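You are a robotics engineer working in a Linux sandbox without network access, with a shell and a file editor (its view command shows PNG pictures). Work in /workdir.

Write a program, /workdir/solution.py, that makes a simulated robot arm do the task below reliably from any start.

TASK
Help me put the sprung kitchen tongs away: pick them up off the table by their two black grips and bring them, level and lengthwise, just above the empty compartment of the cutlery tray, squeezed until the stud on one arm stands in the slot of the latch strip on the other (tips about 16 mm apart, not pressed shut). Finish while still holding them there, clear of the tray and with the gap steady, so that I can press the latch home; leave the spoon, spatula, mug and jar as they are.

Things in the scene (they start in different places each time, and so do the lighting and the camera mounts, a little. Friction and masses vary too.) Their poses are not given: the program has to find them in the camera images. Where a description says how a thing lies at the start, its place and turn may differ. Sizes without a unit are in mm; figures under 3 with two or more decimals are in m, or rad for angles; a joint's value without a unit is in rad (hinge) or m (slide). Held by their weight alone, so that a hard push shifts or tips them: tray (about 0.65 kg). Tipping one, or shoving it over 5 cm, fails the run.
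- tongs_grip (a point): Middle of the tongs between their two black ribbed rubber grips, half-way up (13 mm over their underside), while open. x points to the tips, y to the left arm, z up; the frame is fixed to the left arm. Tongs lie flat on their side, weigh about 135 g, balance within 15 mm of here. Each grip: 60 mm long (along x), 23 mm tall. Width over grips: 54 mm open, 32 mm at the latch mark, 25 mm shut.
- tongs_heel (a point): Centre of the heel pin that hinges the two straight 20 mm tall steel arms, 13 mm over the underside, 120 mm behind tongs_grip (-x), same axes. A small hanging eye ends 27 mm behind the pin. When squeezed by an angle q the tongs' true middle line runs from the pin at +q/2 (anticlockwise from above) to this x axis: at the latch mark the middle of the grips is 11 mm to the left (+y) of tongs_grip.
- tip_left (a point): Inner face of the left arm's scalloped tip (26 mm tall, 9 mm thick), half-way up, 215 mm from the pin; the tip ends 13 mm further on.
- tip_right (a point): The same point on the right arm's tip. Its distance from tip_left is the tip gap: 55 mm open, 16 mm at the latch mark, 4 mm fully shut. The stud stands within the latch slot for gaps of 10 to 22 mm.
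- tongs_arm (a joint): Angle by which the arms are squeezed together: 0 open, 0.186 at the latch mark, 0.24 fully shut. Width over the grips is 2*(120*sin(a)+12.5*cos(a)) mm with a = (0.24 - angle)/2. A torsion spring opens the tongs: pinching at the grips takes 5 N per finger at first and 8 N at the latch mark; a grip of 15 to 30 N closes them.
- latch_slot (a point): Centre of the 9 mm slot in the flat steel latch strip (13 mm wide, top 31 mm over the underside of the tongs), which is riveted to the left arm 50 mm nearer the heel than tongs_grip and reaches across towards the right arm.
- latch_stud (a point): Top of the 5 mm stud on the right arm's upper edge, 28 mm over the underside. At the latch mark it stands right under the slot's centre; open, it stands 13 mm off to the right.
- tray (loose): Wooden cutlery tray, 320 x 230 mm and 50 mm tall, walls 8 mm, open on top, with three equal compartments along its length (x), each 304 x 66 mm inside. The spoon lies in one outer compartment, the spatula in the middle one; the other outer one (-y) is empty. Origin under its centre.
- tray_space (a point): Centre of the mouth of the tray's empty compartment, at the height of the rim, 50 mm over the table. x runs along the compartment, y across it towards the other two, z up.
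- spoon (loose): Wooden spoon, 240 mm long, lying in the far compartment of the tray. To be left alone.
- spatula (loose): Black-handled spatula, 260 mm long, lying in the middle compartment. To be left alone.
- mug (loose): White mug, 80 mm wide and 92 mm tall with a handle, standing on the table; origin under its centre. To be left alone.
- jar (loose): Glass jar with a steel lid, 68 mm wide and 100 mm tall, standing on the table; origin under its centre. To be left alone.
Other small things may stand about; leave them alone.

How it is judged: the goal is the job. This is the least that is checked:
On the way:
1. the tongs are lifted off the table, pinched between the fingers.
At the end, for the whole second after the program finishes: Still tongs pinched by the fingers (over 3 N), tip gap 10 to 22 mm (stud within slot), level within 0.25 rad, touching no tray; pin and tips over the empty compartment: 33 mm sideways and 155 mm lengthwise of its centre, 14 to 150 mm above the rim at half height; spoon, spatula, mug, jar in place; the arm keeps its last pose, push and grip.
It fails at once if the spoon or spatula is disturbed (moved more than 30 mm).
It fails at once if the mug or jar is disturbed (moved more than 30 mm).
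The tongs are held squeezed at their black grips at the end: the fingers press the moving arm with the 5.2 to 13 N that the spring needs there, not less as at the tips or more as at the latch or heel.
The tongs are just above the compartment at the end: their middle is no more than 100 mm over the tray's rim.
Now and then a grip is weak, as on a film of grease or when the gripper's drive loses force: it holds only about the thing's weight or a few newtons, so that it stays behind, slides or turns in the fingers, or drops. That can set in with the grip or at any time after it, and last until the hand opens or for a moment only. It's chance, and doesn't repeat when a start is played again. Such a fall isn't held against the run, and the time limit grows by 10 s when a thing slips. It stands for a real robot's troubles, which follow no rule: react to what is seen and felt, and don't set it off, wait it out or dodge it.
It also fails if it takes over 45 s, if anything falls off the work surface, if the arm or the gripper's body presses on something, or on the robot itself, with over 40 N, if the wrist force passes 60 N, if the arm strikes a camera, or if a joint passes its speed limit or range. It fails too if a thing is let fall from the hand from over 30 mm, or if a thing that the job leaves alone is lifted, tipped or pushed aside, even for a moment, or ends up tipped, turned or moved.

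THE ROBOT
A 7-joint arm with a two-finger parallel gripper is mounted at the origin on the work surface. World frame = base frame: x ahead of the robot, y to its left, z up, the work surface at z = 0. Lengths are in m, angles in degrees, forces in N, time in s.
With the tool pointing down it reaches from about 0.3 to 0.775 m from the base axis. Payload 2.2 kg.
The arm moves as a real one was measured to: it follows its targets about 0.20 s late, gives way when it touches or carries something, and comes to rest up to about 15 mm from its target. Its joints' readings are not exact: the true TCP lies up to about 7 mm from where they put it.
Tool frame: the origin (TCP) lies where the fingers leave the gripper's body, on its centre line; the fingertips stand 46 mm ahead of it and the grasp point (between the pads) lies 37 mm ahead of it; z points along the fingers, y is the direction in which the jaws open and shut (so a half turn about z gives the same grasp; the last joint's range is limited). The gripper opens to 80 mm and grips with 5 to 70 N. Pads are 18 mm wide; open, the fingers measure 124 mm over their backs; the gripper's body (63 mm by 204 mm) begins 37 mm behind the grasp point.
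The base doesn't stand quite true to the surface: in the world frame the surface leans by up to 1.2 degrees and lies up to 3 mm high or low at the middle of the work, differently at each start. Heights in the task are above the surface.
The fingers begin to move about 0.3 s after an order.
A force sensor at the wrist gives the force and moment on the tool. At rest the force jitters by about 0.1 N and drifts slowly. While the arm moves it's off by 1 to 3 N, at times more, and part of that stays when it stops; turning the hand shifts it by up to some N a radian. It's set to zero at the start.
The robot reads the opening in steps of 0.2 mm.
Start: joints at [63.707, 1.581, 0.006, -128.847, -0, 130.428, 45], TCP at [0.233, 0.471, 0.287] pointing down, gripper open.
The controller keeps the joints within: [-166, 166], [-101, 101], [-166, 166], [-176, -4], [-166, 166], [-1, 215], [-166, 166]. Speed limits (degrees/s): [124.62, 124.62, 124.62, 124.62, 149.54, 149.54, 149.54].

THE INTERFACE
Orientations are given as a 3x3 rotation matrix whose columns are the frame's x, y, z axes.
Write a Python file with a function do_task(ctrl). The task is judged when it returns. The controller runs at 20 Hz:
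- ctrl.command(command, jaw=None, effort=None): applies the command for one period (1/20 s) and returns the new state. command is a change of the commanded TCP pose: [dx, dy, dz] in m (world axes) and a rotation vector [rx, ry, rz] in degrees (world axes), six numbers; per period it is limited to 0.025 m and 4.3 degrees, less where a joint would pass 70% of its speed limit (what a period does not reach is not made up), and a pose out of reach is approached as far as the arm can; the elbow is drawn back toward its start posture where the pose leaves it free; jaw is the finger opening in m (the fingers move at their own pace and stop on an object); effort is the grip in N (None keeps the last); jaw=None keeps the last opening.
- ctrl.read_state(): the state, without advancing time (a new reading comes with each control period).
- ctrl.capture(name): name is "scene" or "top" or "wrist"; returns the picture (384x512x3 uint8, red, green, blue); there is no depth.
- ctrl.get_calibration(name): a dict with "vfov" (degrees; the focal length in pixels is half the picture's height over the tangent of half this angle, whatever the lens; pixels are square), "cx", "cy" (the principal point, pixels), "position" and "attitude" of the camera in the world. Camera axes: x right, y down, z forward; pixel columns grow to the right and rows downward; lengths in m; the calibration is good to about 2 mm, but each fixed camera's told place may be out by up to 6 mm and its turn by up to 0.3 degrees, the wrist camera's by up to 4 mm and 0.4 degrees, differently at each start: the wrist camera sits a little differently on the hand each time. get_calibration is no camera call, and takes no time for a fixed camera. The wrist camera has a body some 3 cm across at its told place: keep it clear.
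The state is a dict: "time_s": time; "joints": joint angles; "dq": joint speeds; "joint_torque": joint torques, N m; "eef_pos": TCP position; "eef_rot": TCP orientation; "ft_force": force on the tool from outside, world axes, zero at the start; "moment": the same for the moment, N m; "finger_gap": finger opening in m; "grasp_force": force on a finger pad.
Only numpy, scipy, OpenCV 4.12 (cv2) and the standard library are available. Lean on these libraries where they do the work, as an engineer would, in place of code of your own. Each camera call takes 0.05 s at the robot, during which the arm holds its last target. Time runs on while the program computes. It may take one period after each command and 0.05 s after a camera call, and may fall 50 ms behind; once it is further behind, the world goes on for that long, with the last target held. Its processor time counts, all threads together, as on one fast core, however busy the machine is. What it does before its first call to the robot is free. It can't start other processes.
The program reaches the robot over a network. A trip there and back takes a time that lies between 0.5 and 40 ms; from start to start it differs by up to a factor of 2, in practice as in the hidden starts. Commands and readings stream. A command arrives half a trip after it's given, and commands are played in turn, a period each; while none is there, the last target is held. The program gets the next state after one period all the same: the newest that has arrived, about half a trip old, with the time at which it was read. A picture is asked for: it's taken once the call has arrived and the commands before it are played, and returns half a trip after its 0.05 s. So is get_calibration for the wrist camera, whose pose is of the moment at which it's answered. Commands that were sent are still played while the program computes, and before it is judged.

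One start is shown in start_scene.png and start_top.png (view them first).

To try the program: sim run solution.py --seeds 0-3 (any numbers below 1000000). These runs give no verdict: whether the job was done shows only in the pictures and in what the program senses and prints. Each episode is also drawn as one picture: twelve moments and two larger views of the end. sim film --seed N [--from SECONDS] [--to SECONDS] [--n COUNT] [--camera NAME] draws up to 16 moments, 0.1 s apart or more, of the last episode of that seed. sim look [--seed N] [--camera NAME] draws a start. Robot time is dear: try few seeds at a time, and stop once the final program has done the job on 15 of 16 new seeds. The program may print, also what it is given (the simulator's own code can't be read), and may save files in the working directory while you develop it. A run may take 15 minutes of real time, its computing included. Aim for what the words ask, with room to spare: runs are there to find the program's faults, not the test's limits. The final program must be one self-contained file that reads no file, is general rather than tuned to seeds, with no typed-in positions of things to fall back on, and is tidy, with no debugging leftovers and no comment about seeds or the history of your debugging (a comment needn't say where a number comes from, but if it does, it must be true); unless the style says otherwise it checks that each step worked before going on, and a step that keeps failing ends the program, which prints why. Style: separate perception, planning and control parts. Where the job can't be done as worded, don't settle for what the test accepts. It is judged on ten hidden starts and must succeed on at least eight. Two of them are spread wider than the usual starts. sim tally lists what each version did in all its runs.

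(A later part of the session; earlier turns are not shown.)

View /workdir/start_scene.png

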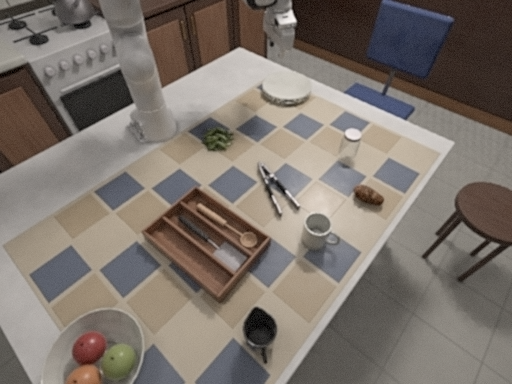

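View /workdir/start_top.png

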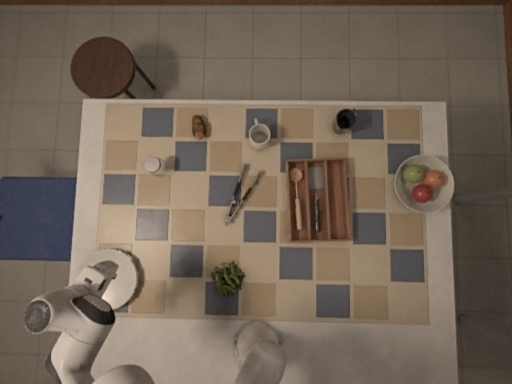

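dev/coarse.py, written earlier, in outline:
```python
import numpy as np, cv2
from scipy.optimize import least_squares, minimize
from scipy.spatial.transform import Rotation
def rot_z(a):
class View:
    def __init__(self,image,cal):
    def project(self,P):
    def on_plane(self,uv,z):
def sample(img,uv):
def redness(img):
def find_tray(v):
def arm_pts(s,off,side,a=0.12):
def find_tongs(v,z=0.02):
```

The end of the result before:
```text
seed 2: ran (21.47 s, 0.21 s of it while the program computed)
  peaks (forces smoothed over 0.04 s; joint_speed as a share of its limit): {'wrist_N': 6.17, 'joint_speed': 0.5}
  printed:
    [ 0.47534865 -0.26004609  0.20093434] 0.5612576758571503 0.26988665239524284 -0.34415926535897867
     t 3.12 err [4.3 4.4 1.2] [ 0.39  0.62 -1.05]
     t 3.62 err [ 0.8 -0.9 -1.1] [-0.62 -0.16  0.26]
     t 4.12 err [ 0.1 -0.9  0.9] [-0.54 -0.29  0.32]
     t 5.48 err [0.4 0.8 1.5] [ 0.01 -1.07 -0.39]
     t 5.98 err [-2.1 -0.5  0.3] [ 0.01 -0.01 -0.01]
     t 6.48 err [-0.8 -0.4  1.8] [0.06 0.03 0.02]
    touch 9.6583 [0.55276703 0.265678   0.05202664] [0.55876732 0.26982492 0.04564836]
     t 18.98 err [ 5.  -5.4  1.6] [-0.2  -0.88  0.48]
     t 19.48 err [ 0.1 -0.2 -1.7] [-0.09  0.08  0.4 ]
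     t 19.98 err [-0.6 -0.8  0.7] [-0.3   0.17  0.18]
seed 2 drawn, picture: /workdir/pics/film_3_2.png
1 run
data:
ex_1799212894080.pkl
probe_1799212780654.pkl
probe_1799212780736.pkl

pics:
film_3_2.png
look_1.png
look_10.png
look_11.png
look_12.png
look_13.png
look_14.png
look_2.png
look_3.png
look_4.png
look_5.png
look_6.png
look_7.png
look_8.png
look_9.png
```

```bash
cd /workdir; cat > dev/show.py <<'E'
import pickle,sys,numpy as np,cv2
log,shots=pickle.load(open(sys.argv[1],'rb'))
ims=[]
for tag,n,im,c,s in shots:
    if tag=='start': continue
    i=np.ascontiguousarray(im[...,::-1]); i=cv2.resize(i,None,fx=1.25,fy=1.25,interpolation=cv2.INTER_CUBIC); cv2.putText(i,tag,(5,20),0,.7,(0,255,0),2); ims.append(i)
while len(ims)%3: ims.append(ims[0]*0)
cv2.imwrite('m.png',np.vstack([np.hstack(ims[i:i+3]) for i in range(0,len(ims),3)]))
np.set_printoptions(suppress=True,linewidth=200)
for s in log[::2]:
    if s['time_s']>6.5: print('%.2f'%s['time_s'],np.round(s['eef_pos']*1e3,1),np.round((s['cmd']-s['eef_pos'])*1e3,1),np.round(s['ft_force'],1),np.round(s['moment'],3),round(s['finger_gap']*1e3,1),round(s['grasp_force'],1))
E
python3 dev/show.py data/ex_*
```

View /workdir/m.png

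View /workdir/pics/film_3_2.png

```text
6.53 [562.  270.3  98.2] [-2.7 -0.2  4.3] [ 0.1 -0.4  0. ] [ 0.028 -0.025 -0.02 ] 80.5 0.0
6.63 [562.  270.3  98.1] [-3.3 -0.5  5.5] [-0.3 -0.3 -0.2] [ 0.02  -0.014  0.003] 80.5 0.0
6.73 [562.  270.3  98.1] [-3.3 -0.5  5.5] [-0.2 -0.4  0. ] [ 0.026 -0.013  0.007] 80.5 0.0
6.83 [562.1 270.2  98.1] [-3.3 -0.4  5.6] [-0.1 -0.2  0.1] [ 0.033 -0.021 -0.007] 80.5 0.0
6.93 [562.1 270.2  98. ] [-3.3 -0.4  5.6] [-0.1 -0.4  0.2] [ 0.028 -0.035 -0.003] 80.5 0.0
7.16 [562.1 270.2  98. ] [-3.3 -0.3  5.5] [-0.4 -0.3 -0.1] [ 0.021 -0.025 -0.001] 80.5 0.0
7.26 [562.1 270.2  98. ] [-3.3 -0.3  3.1] [-0.1 -0.4 -0.1] [ 0.025 -0.028 -0.   ] 80.5 0.0
7.36 [562.  270.2  97.9] [-3.2 -0.4 -2.9] [-0.2 -0.   0.2] [ 0.028 -0.027 -0.001] 80.5 0.0
7.46 [561.4 269.9  97.1] [-2.6 -0.1 -9.8] [ 0.2 -0.1  0.3] [ 0.044 -0.054 -0.023] 80.5 0.0
7.56 [560.  269.3  94.9] [ -1.3   0.5 -13.6] [ 0.3 -0.3  0.8] [ 0.017 -0.02  -0.003] 80.5 0.0
7.66 [558.9 268.7  90.3] [ -0.1   1.1 -11.5] [ 0.7 -0.4  0.6] [ 0.012 -0.014  0.005] 80.5 0.0
7.76 [558.  268.2  84.7] [ 0.8  1.6 -6.1] [-1.2 -0.1 -0.6] [ 0.029 -0.009 -0.012] 80.5 0.0
7.86 [557.3 267.9  80.4] [ 1.4  2.  -1.8] [-1.2 -0.6 -0. ] [ 0.025 -0.019 -0.006] 80.5 0.0
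7.96 [557.  267.7  78.6] [1.8 2.1 0.1] [-0.3 -0.4  0.1] [ 0.028 -0.015 -0.01 ] 80.5 0.0
8.06 [557.  267.8  78.5] [ 1.8  2.  -0.8] [-0.1 -0.3  0.5] [ 0.03  -0.028 -0.001] 80.5 0.0
8.16 [557.  267.8  78.5] [ 1.7  2.  -2.8] [-0.1 -0.   0.2] [ 0.016 -0.023  0.   ] 80.5 0.0
8.26 [557.1 267.9  78.4] [ 1.7  2.  -4.7] [-0.1 -0.1  0.1] [ 0.014 -0.021  0.003] 80.5 0.0
8.36 [557.  267.8  77.6] [ 1.8  2.  -6. ] [-0.5 -0.2  0.2] [ 0.025 -0.023 -0.004] 80.5 0.0
8.46 [556.8 267.7  76. ] [ 2.   2.2 -6.3] [ 0.7 -0.4 -0. ] [0.032 0.001 0.012] 80.5 0.0
8.56 [556.5 267.5  73.9] [ 2.3  2.3 -6.2] [ 0.1 -0.3 -0.4] [ 0.023 -0.038 -0.003] 80.5 0.0
8.66 [556.1 267.3  71.6] [ 2.7  2.5 -6. ] [ 0.2 -0.2 -0.1] [ 0.032 -0.026  0.008] 80.5 0.0
8.76 [555.8 267.1  69.4] [ 3.   2.7 -5.8] [ 0.2 -0.1 -0.3] [ 0.027 -0.02  -0.005] 80.5 0.0
8.86 [555.4 267.   67.4] [ 3.4  2.9 -5.7] [-0.4 -0.4  0.3] [ 0.025 -0.011 -0.021] 80.5 0.0
8.96 [555.1 266.8  65.4] [ 3.7  3.  -5.8] [-0.6 -0.2 -0.1] [ 0.017 -0.013  0.001] 80.5 0.0
9.06 [554.8 266.7  63.5] [ 4.   3.2 -5.9] [-0.2 -0.6  0.5] [ 0.022 -0.023  0.004] 80.5 0.0
9.16 [554.4 266.5  61.6] [ 4.3  3.3 -6. ] [ 0.1 -0.8 -0.4] [ 0.034 -0.017 -0.002] 80.5 0.0
9.26 [554.1 266.3  59.7] [ 4.7  3.5 -6. ] [ 0.1  0.  -0.3] [ 0.033 -0.024 -0.006] 80.5 0.0
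9.36 [553.8 266.2  57.7] [ 5.   3.7 -6.1] [ 0.2 -0.1  0.7] [ 0.02  -0.016  0.008] 80.5 0.0
9.46 [553.4 266.   55.8] [ 5.4  3.8 -6.1] [ 0.3 -0.1  0.6] [ 0.028 -0.019 -0.002] 80.5 0.0
9.56 [553.  265.8  53.8] [ 5.7  4.  -6.2] [ 0.2 -0.6  0.2] [ 0.033 -0.023 -0.01 ] 80.5 0.0
9.66 [552.8 265.7  52. ] [ 6.   4.1 -6.4] [-6.1 -4.2 14.7] [-0.003  1.153  0.274] 80.5 8.3
9.76 [552.9 265.7  52.1] [ 5.8  4.1 -4.4] [-2.5 -1.8  5.2] [-0.021  0.375  0.089] 80.5 2.6
9.86 [552.9 265.7  52.1] [ 5.8  4.1 -2.4] [-2.1 -1.3  3.5] [-0.047  0.398  0.104] 80.5 1.6
9.96 [553.  265.7  52.1] [ 5.8  4.1 -0.4] [-2.4 -1.6  3.8] [-0.066  0.412  0.099] 80.5 1.9
10.06 [553.  265.7  52.1] [5.8 4.1 1.5] [-2.4 -1.6  3.5] [-0.1    0.435  0.106] 80.5 1.6
10.16 [553.  265.7  52.1] [5.7 4.1 3.5] [-2.7 -1.5  3. ] [-0.13   0.49   0.096] 80.5 1.5
10.26 [553.1 265.8  52.2] [5.7 4.1 5.5] [-2.1 -1.6  2.2] [-0.108  0.37   0.07 ] 80.5 1.0
10.36 [553.8 266.2  52.8] [5.  3.7 6.9] [-0.  -0.8  0.2] [ 0.021 -0.013 -0.008] 80.5 0.0
10.46 [555.  266.8  53.7] [3.8 3.  6.9] [-0.2 -0.3  0.2] [ 0.036 -0.007 -0.   ] 80.5 0.0
10.56 [555.9 267.3  54.5] [2.9 2.5 6.1] [-0.  -0.2 -0. ] [ 0.032 -0.031  0.008] 80.5 0.0
10.66 [556.3 267.5  54.8] [2.5 2.3 5.8] [ 0.1  0.  -0.3] [ 0.027 -0.022  0.002] 80.5 0.0
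10.76 [556.3 267.5  54.9] [2.4 2.3 5.8] [-0.2  0.1 -0.1] [ 0.032  0.007 -0.013] 80.5 0.0
10.93 [556.3 267.5  54.9] [2.4 2.4 5.8] [-0.  -0.4  0.1] [ 0.019 -0.002  0.003] 80.5 0.0
11.03 [556.3 267.5  54.9] [2.4 2.4 5.8] [-0.1 -0.2  0.2] [ 0.015 -0.005  0.003] 80.5 0.0
11.12 [556.3 267.5  54.9] [2.4 2.4 5.8] [-0.  -0.3  0.1] [ 0.024 -0.008  0.004] 80.5 0.0
11.22 [556.3 267.5  54.9] [2.4 2.4 5.8] [ 0.1 -0.3 -0.1] [ 0.018  0.    -0.   ] 78.8 0.0
11.32 [556.3 267.5  54.9] [2.4 2.3 5.8] [-0.2 -0.3  0. ] [ 0.021 -0.007  0.001] 70.4 0.0
11.43 [556.3 267.5  54.9] [2.4 2.3 5.8] [-0.3 -0.3 -0. ] [ 0.025 -0.003 -0.001] 60.6 0.0
11.53 [556.3 267.6  54.9] [2.4 2.3 5.7] [-0.2 -0.3 -0.6] [-0.012  0.018 -0.   ] 50.7 5.3
11.62 [556.4 267.5  54.9] [2.4 2.4 5.7] [ 0.3 -0.2 -0.6] [ 0.002 -0.016 -0.015] 40.8 7.1
11.72 [556.4 267.4  54.9] [2.3 2.5 5.7] [ 0.  -0.4 -0.1] [ 0.013 -0.025 -0.027] 33.4 8.4
11.82 [556.4 267.4  54.9] [2.3 2.5 5.7] [-0.1 -0.4 -0.2] [ 0.019 -0.008 -0.018] 32.4 8.6
11.93 [556.4 267.4  54.9] [2.3 2.5 5.8] [ 0.1 -0.4 -0.1] [ 0.008 -0.009 -0.007] 32.3 8.6
12.03 [556.4 267.4  54.9] [2.3 2.5 5.8] [ 0.  -0.3 -0.2] [ 0.003  0.004 -0.012] 32.3 8.6
12.12 [556.4 267.4  54.9] [2.3 2.5 5.8] [ 0.  -0.5 -0. ] [ 0.014 -0.008 -0.023] 32.3 8.6
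12.22 [556.4 267.4  54.9] [2.3 2.5 5.8] [ 0.  -0.4 -0.4] [ 0.012 -0.018 -0.011] 32.3 8.6
12.32 [556.4 267.4  54.9] [2.3 2.5 5.8] [-0.  -0.4 -0.2] [-0.001 -0.001 -0.021] 32.3 8.6
12.49 [556.4 267.3  54.9] [2.3 2.5 5.8] [ 0.1 -0.6 -0.1] [ 0.01  -0.012 -0.036] 32.3 8.6
12.59 [556.4 267.4  54.9] [2.3 2.5 6.8] [-0.1 -0.5 -0. ] [ 0.008 -0.017 -0.013] 32.3 8.6
12.69 [556.4 267.4  54.9] [ 2.3  2.5 10. ] [-0.1 -0.5 -0.1] [ 0.017  0.012 -0.01 ] 32.3 8.6
12.79 [556.5 267.5  55. ] [ 2.3  2.4 16. ] [-0.1 -0.2 -1.4] [ 0.02  -0.003  0.005] 32.3 8.5
12.89 [556.9 267.8  56.3] [ 1.8  2.  23.9] [-0.7  0.6 -1.8] [ 0.012  0.025 -0.006] 32.3 8.5
12.99 [558.4 268.7  60.5] [ 0.3  1.1 31.6] [ 0.  -0.6 -1.6] [ 0.024  0.001 -0.007] 32.3 8.5
13.09 [560.1 269.6  68.1] [-1.4  0.2 37.8] [ 0.1  0.2 -1.9] [ 0.018  0.01  -0.009] 32.3 8.5
13.19 [561.9 270.6  79.3] [-3.2 -0.8 41.4] [ 0.7 -1.4 -2.5] [0.012 0.005 0.001] 32.3 8.5
13.29 [563.8 271.6  93.3] [-5.  -1.8 42.1] [ 0.4  1.2 -1.5] [-0.002  0.012 -0.009] 32.3 8.5
13.39 [565.4 272.5 109.1] [-6.7 -2.7 40.2] [ 1.3  0.3 -2.6] [ 0.022 -0.01   0.002] 32.3 8.5
13.49 [566.6 273.2 125. ] [-7.9 -3.4 36. ] [-0.   0.2 -1.5] [ 0.002 -0.003  0.001] 32.3 8.5
13.59 [567.2 273.5 139.9] [-8.4 -3.7 30.4] [-1.5 -1.4 -2.1] [ 0.016 -0.005  0.002] 32.3 8.5
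13.69 [567.1 273.5 152.5] [-8.3 -3.6 23.9] [ 0.2 -0.5 -0.9] [-0.001 -0.016  0.002] 32.3 8.5
13.79 [566.6 273.2 162.2] [-7.8 -3.4 17.4] [-0.2 -1.1 -0.6] [ 0.01  -0.    -0.003] 32.3 8.5
13.89 [565.9 272.9 168.7] [-7.2 -3.1 11.9] [-0.5  0.1 -0.5] [-0.013  0.003 -0.002] 32.3 8.5
13.99 [565.3 272.6 172.1] [-6.5 -2.8  8.6] [-0.4 -0.2 -0.9] [-0.005 -0.007 -0.002] 32.3 8.5
14.09 [564.8 272.3 172.9] [-6.  -2.5  7.8] [ 0.2 -0.4 -1.1] [-0.011 -0.007 -0.01 ] 32.3 8.5
14.19 [564.3 272.  172.4] [-5.5 -2.2  8.3] [-0.2 -0.1 -0.9] [-0.005  0.005 -0.007] 32.3 8.5
14.29 [563.9 271.8 171.9] [-5.1 -2.   8.7] [-0.  -0.2 -1.7] [ 0.002 -0.002  0.015] 32.3 8.5
14.39 [563.8 271.7 171.8] [-5.  -1.9  8.9] [-0.  -0.3 -1.2] [ 0.001  0.011 -0.004] 32.3 8.5
14.49 [563.8 271.7 171.8] [-5.  -1.9  8.9] [ 0.  -0.  -1.1] [ 0.016 -0.003  0.009] 32.3 8.5
14.59 [563.8 271.7 171.8] [-5.  -1.9  8.9] [ 0.   0.  -1.4] [ 0.005 -0.005 -0.005] 32.3 8.5
14.69 [563.7 271.7 171.8] [-5.  -1.9  8.9] [ 0.   0.1 -1.3] [-0.004 -0.027  0.014] 32.3 8.5
14.92 [563.8 271.7 171.8] [-5.  -2.3  8.9] [-0.2 -0.1 -1.4] [-0.003  0.003 -0.007] 32.3 8.5
15.02 [563.8 271.7 171.7] [-5.3 -4.6  8.9] [-0.2 -0.  -1.4] [ 0.016  0.001 -0.002] 32.3 8.5
15.12 [563.8 271.2 171.6] [ -6.  -10.    8.9] [-0.6  0.4 -0.9] [ 0.032 -0.007 -0.004] 32.3 8.5
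15.22 [563.7 269.  171. ] [ -7.1 -18.3   9.3] [ 0.3  1.  -1.8] [ 0.045 -0.015 -0.007] 32.3 8.5
15.32 [563.2 263.7 170.3] [ -8.4 -28.8   9.7] [-0.9  0.8  0. ] [ 0.081 -0.017 -0.007] 32.3 8.5
15.42 [562.3 253.8 169.6] [-10.  -40.2  10. ] [ 0.6  0.5 -0.6] [ 0.126 -0.025 -0.004] 32.3 8.5
15.52 [561.3 238.2 169.1] [-12.  -51.3  10.1] [-0.5  0.1 -1.1] [ 0.118 -0.02  -0.012] 32.3 8.5
15.62 [560.6 216.5 168.7] [-14.9 -61.4   9.9] [ 0.2 -1.2  0.4] [ 0.144 -0.038 -0.017] 32.3 8.5
15.72 [559.4 188.5 168. ] [-17.8 -69.8  10. ] [ 2.2  2.  -0.6] [ 0.141 -0.052 -0.004] 32.3 8.5
15.82 [557.3 154.7 167.3] [-20.4 -76.1  10. ] [0.1 1.3 0.9] [ 0.113 -0.051 -0.019] 32.3 8.5
15.92 [554.1 115.8 166.6] [-22.  -80.1   9.9] [ 1.2  4.1 -1.4] [ 0.107 -0.051 -0.003] 32.3 8.5
16.02 [549.6  73.2 166.2] [-22.6 -82.1   9.6] [ 1.2 -1.4 -0.5] [ 0.09  -0.051 -0.001] 32.3 8.5
16.12 [543.8  28.1 166. ] [-21.9 -82.    8.9] [-1.9  1.6 -2.5] [ 0.068 -0.055 -0.004] 32.3 8.5
16.22 [537.  -18.4 166.1] [-20.2 -80.1   8. ] [-0.5  0.1 -1.2] [ 0.049 -0.047  0.013] 32.3 8.5
16.32 [529.5 -64.7 166.4] [-17.6 -76.6   7. ] [ 0.  -0.3  0.3] [ 0.023 -0.043 -0.005] 32.3 8.5
16.42 [ 521.5 -109.4  166.8] [-14.2 -72.    5.9] [ 1.3 -1.7 -0.3] [-0.01  -0.079  0.006] 32.3 8.5
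16.52 [ 511.4 -151.   167.3] [ -8.2 -66.8   4.8] [-0.1 -2.9 -0.6] [-0.015 -0.024  0.006] 32.3 8.5
16.62 [ 501.7 -188.8  169.2] [ -2.1 -60.8   2.2] [-1.4 -0.1 -2.5] [-0.015  0.029 -0.001] 32.3 8.5
16.72 [ 494.6 -222.8  171.6] [  1.9 -53.5  -0.6] [-2.4 -2.3 -0.7] [-0.018  0.042 -0.006] 32.3 8.5
16.82 [ 489.7 -252.5  172.8] [  4.4 -45.2  -2.2] [-2.1 -1.6  0.1] [-0.029  0.014 -0.012] 32.3 8.5
16.92 [ 486.2 -277.4  172.6] [  6.1 -36.   -2.3] [ 0.5 -2.6  1.7] [-0.025  0.039 -0.007] 32.3 8.5
17.02 [ 483.9 -297.6  171.8] [  7.2 -26.4  -1.6] [ 1.5 -0.8 -0.7] [-0.025  0.036  0.004] 32.3 8.5
17.12 [ 482.6 -312.9  170.6] [  7.8 -17.   -0.6] [-0.3  0.8 -1.8] [-0.033  0.008  0.005] 32.3 8.5
17.22 [ 482.2 -323.2  169.5] [ 7.9 -9.   0.5] [-0.6 -0.2 -1.6] [-0.028  0.026 -0.012] 32.3 8.5
17.32 [ 482.8 -328.6  168.5] [ 7.3 -4.   1.5] [ 0.1 -0.  -0.7] [-0.007  0.013 -0.003] 32.3 8.5
17.42 [ 483.9 -330.4  167.8] [ 6.2 -2.2  2.2] [-0.1 -0.1 -1.2] [0.042 0.02  0.005] 32.3 8.5
17.52 [ 485.2 -330.   167.4] [ 4.9 -2.5  2.6] [ 0.1 -0.2 -1.2] [0.049 0.009 0.005] 32.3 8.5
17.62 [ 486.1 -329.2  167.2] [ 4.  -3.4  2.8] [ 0.1 -0.4 -0.6] [ 0.064  0.002 -0.001] 32.3 8.5
17.78 [ 486.7 -328.6  167.2] [ 3.5 -4.   2.4] [-0.3 -0.2 -1.2] [ 0.056  0.001 -0.011] 32.3 8.5
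17.88 [ 486.6 -328.7  167.2] [ 3.5 -3.9  0.5] [-0.2 -0.3 -1.3] [ 0.035  0.008 -0.021] 32.3 8.5
17.98 [ 486.5 -328.6  166.9] [ 3.6 -3.9 -3.4] [-0.3 -0.  -0.8] [0.049 0.017 0.007] 32.3 8.5
18.08 [ 486.2 -328.4  165.5] [ 3.9 -4.2 -8.2] [ 0.  -0.1 -0.5] [ 0.037 -0.012 -0.001] 32.3 8.5
18.18 [ 485.5 -327.8  162.3] [  4.6  -4.8 -12.3] [ 0.9 -1.  -0.7] [0.037 0.002 0.01 ] 32.3 8.5
18.28 [ 484.5 -327.   157.2] [  5.6  -5.5 -14.5] [ 0.3  0.2 -0.5] [0.041 0.018 0.004] 32.3 8.5
18.38 [ 484.  -326.7  150.7] [  6.1  -5.9 -14.2] [ 0.8 -1.1 -0.9] [ 0.028  0.004 -0.   ] 32.3 8.5
18.48 [ 483.8 -326.5  143.5] [  6.3  -6.1 -11.2] [ 0.6  0.6 -1.8] [ 0.033 -0.015 -0.01 ] 32.3 8.5
18.58 [ 483.7 -326.5  136.7] [ 6.4 -6.1 -6.4] [ 0.   0.5 -1.5] [ 0.025 -0.016 -0.002] 32.3 8.5
18.68 [ 483.9 -326.5  131.6] [ 6.3 -6.  -1.6] [ 0.6 -0.1 -1.2] [ 0.038 -0.006  0.005] 32.3 8.5
18.78 [ 484.2 -326.7  128.8] [ 5.9 -5.9  1.2] [ 0.4  0.4 -1.3] [ 0.016 -0.003 -0.   ] 32.3 8.5
18.88 [ 484.6 -326.9  128. ] [ 5.5 -5.6  2. ] [ 0.2 -0.1 -1.6] [ 0.003 -0.01  -0.002] 32.3 8.5
18.98 [ 485.1 -327.2  128.4] [ 5.  -5.4  1.6] [-0.3  0.4 -1.5] [ 0.009 -0.024  0.006] 32.3 8.5
19.08 [ 485.5 -327.3  128.7] [ 8.  -8.8  2.4] [-0.3 -0.2 -1.4] [ 0.017 -0.006 -0.011] 32.3 8.5
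19.18 [ 486.5 -328.   129.4] [  8.7 -10.    2.3] [-0.4  0.2 -1.4] [0.047 0.033 0.005] 32.3 8.5
19.28 [ 488.5 -329.8  130.7] [ 6.7 -8.1  0.9] [ 0.  -0.4 -1.1] [ 0.02  -0.022  0.   ] 32.3 8.5
19.38 [ 489.6 -331.5  131.6] [ 5.5 -6.4  0. ] [ 0.3 -0.2 -1.8] [-0.007  0.01  -0.007] 32.3 8.5
19.48 [ 490.  -332.4  131.7] [ 5.1 -5.6 -0. ] [-0.3 -0.1 -1.5] [0.012 0.019 0.006] 32.3 8.5
19.58 [ 490.1 -332.4  131.4] [ 5.1 -5.7 -0.9] [-0.4 -0.  -1.4] [ 0.021  0.021 -0.006] 32.3 8.5
19.68 [ 490.3 -332.2  131. ] [ 5. -6. -1.] [-0.3 -0.3 -1.2] [ 0.019  0.016 -0.007] 32.3 8.5
19.78 [ 490.5 -332.   130.3] [ 4.8 -6.2 -0.3] [-0.2 -0.3 -1.1] [ 0.009  0.02  -0.   ] 32.3 8.5
19.88 [ 490.6 -331.8  129.6] [ 4.7 -6.3  0.3] [-0.6  0.1 -1. ] [ 0.013  0.008 -0.005] 32.3 8.5
19.98 [ 490.7 -331.8  129.3] [ 4.6 -6.4  0.7] [-0.1 -0.1 -1.4] [0.023 0.015 0.009] 32.3 8.5
```

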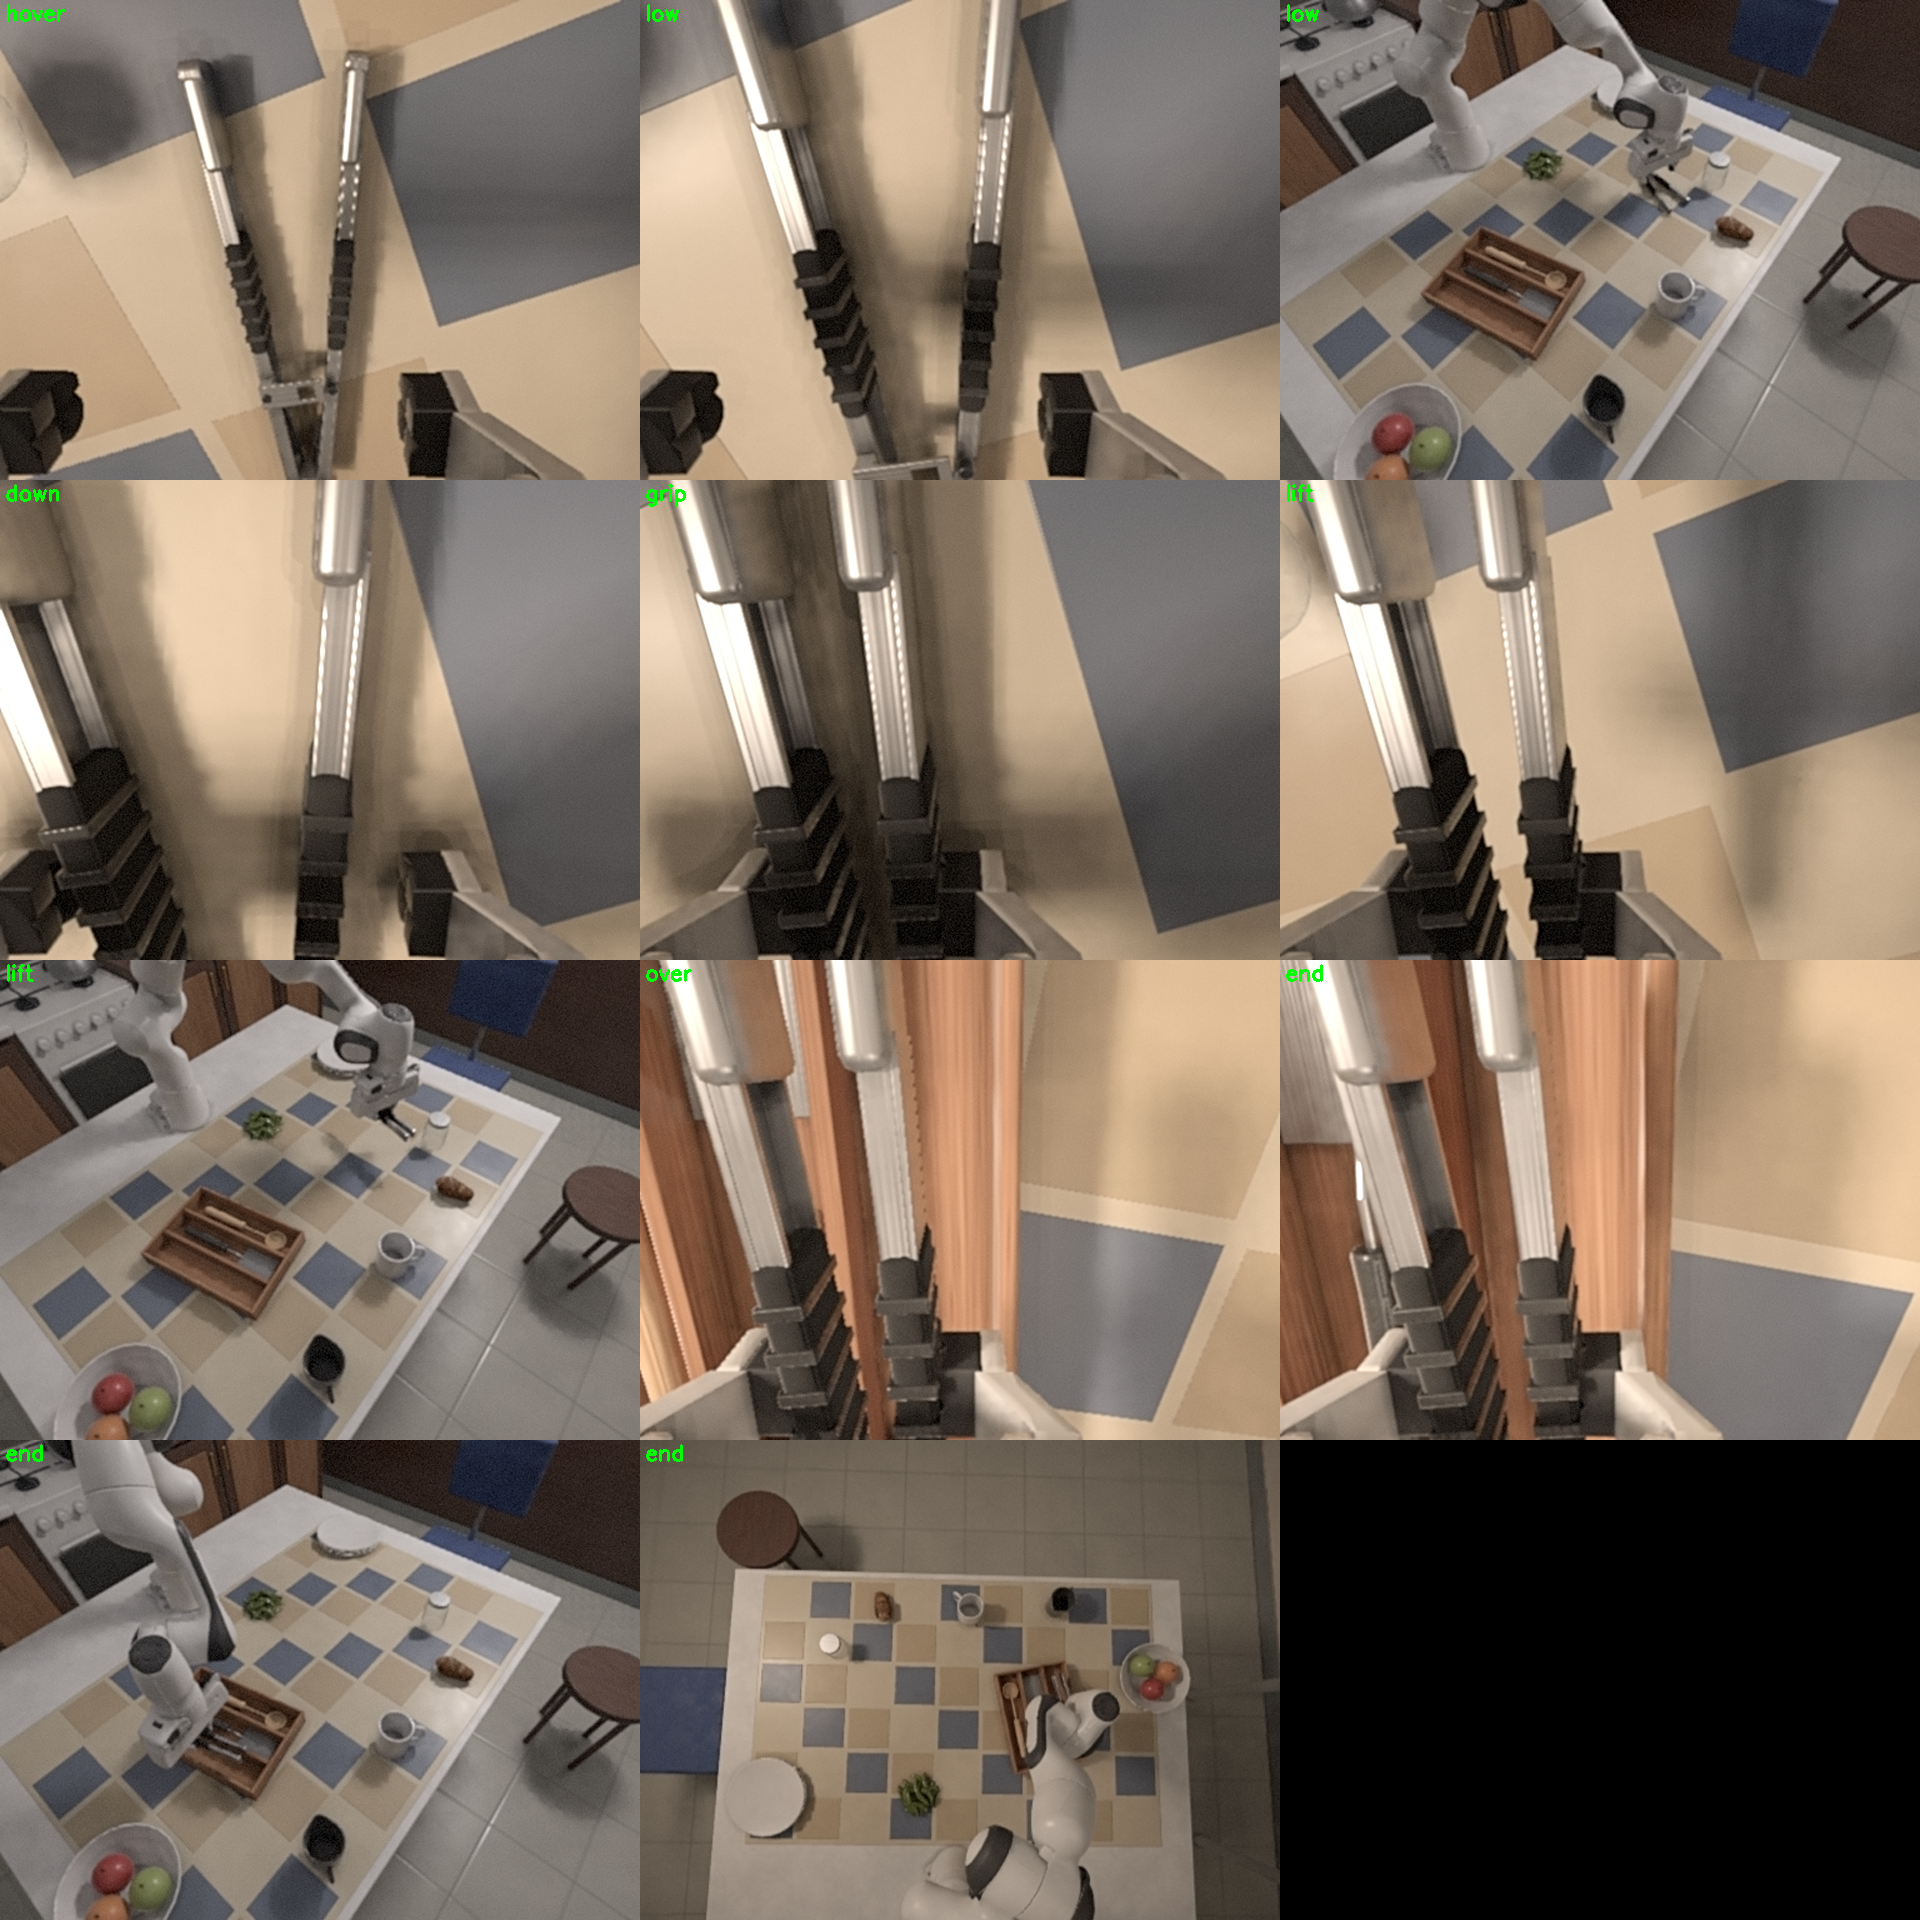

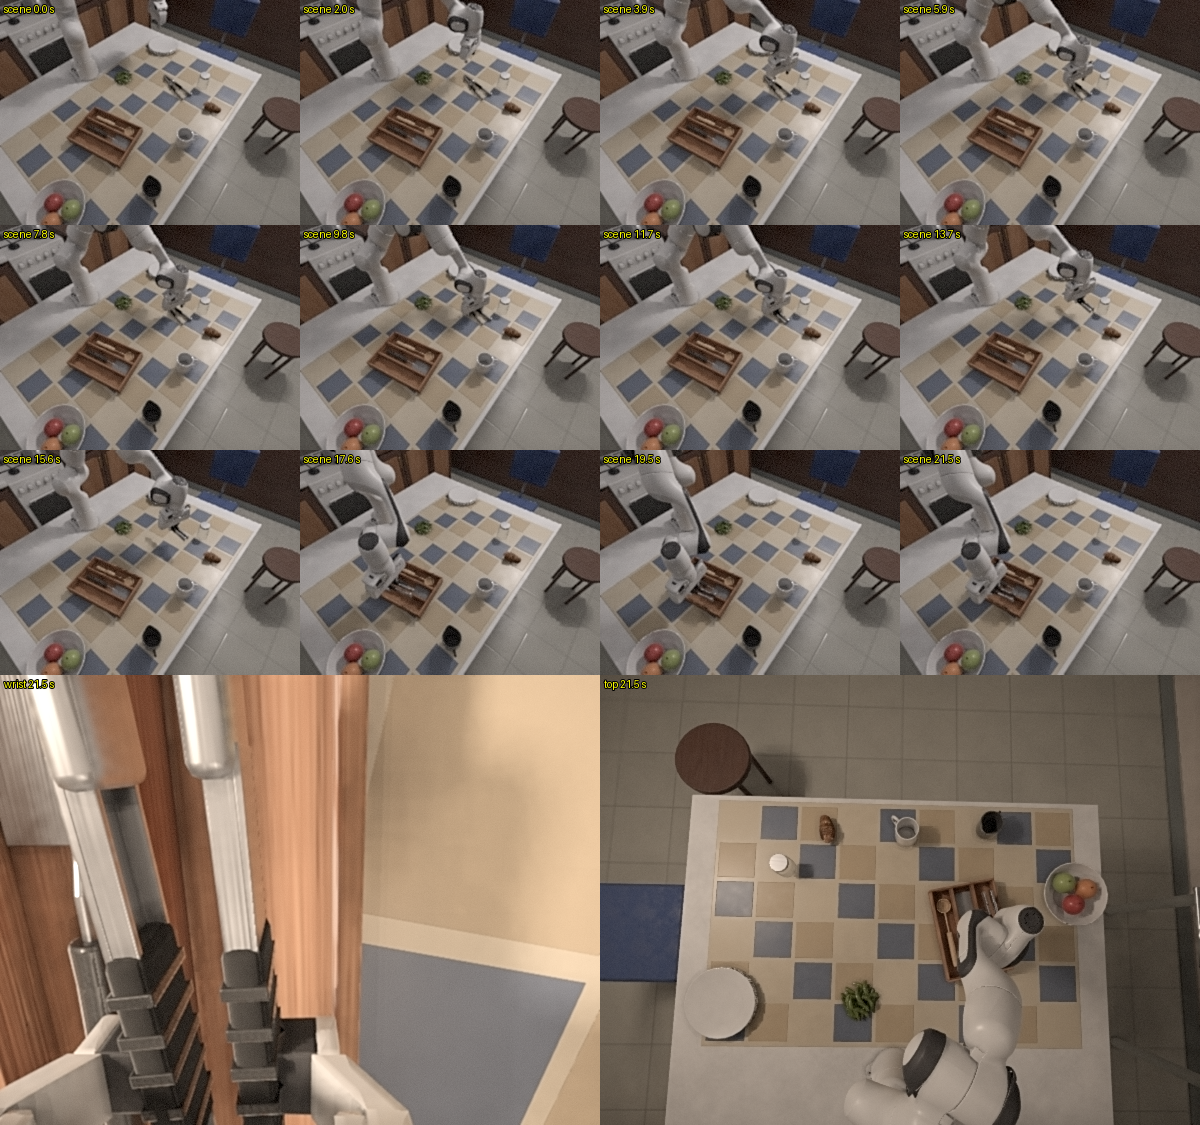

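```bash
cd /workdir; cat > dev/t2.py <<'E'
import sys,pickle,glob; sys.path.insert(0,'dev')
from coarse import *
log,shots=pickle.load(open(sorted(glob.glob('data/ex_*'))[0],'rb'))
out=[]
for tag,n,im,c,s in shots:
    if n=='wrist' and tag in('hover','low','down','grip'):
        v=View(im,c)
        X,Y=np.meshgrid(np.arange(-.09,.13,.000125),np.arange(.05,-.045,-.00025)[::1].repeat(2)[:760])
        P=np.dstack([X,Y,0*X])@rot_z(-.344).T+[.5613,.2699,.006+.0245]
        o=np.ascontiguousarray((255*(sample(v.image,v.project(P))/255)**.6).astype(np.uint8)[...,::-1])
        o=o[::1]
        for x in range(-80,130,10): cv2.line(o,((x+90)*8,0),((x+90)*8,15),(0,255,0)); cv2.putText(o,str(x),((x+90)*8,28),0,.5,(0,255,0))
        for y in range(-40,50,5): cv2.line(o,(0,(50-y)*8),(15,(50-y)*8),(0,255,0)); cv2.putText(o,str(y),(18,(50-y)*8),0,.5,(0,255,0))
        out.append(o)
cv2.imwrite('m.png',np.vstack(out[:2]));cv2.imwrite('m2.png',np.vstack(out[2:]))
E
python3 dev/t2.py
```

View /workdir/m.png

View /workdir/m2.png

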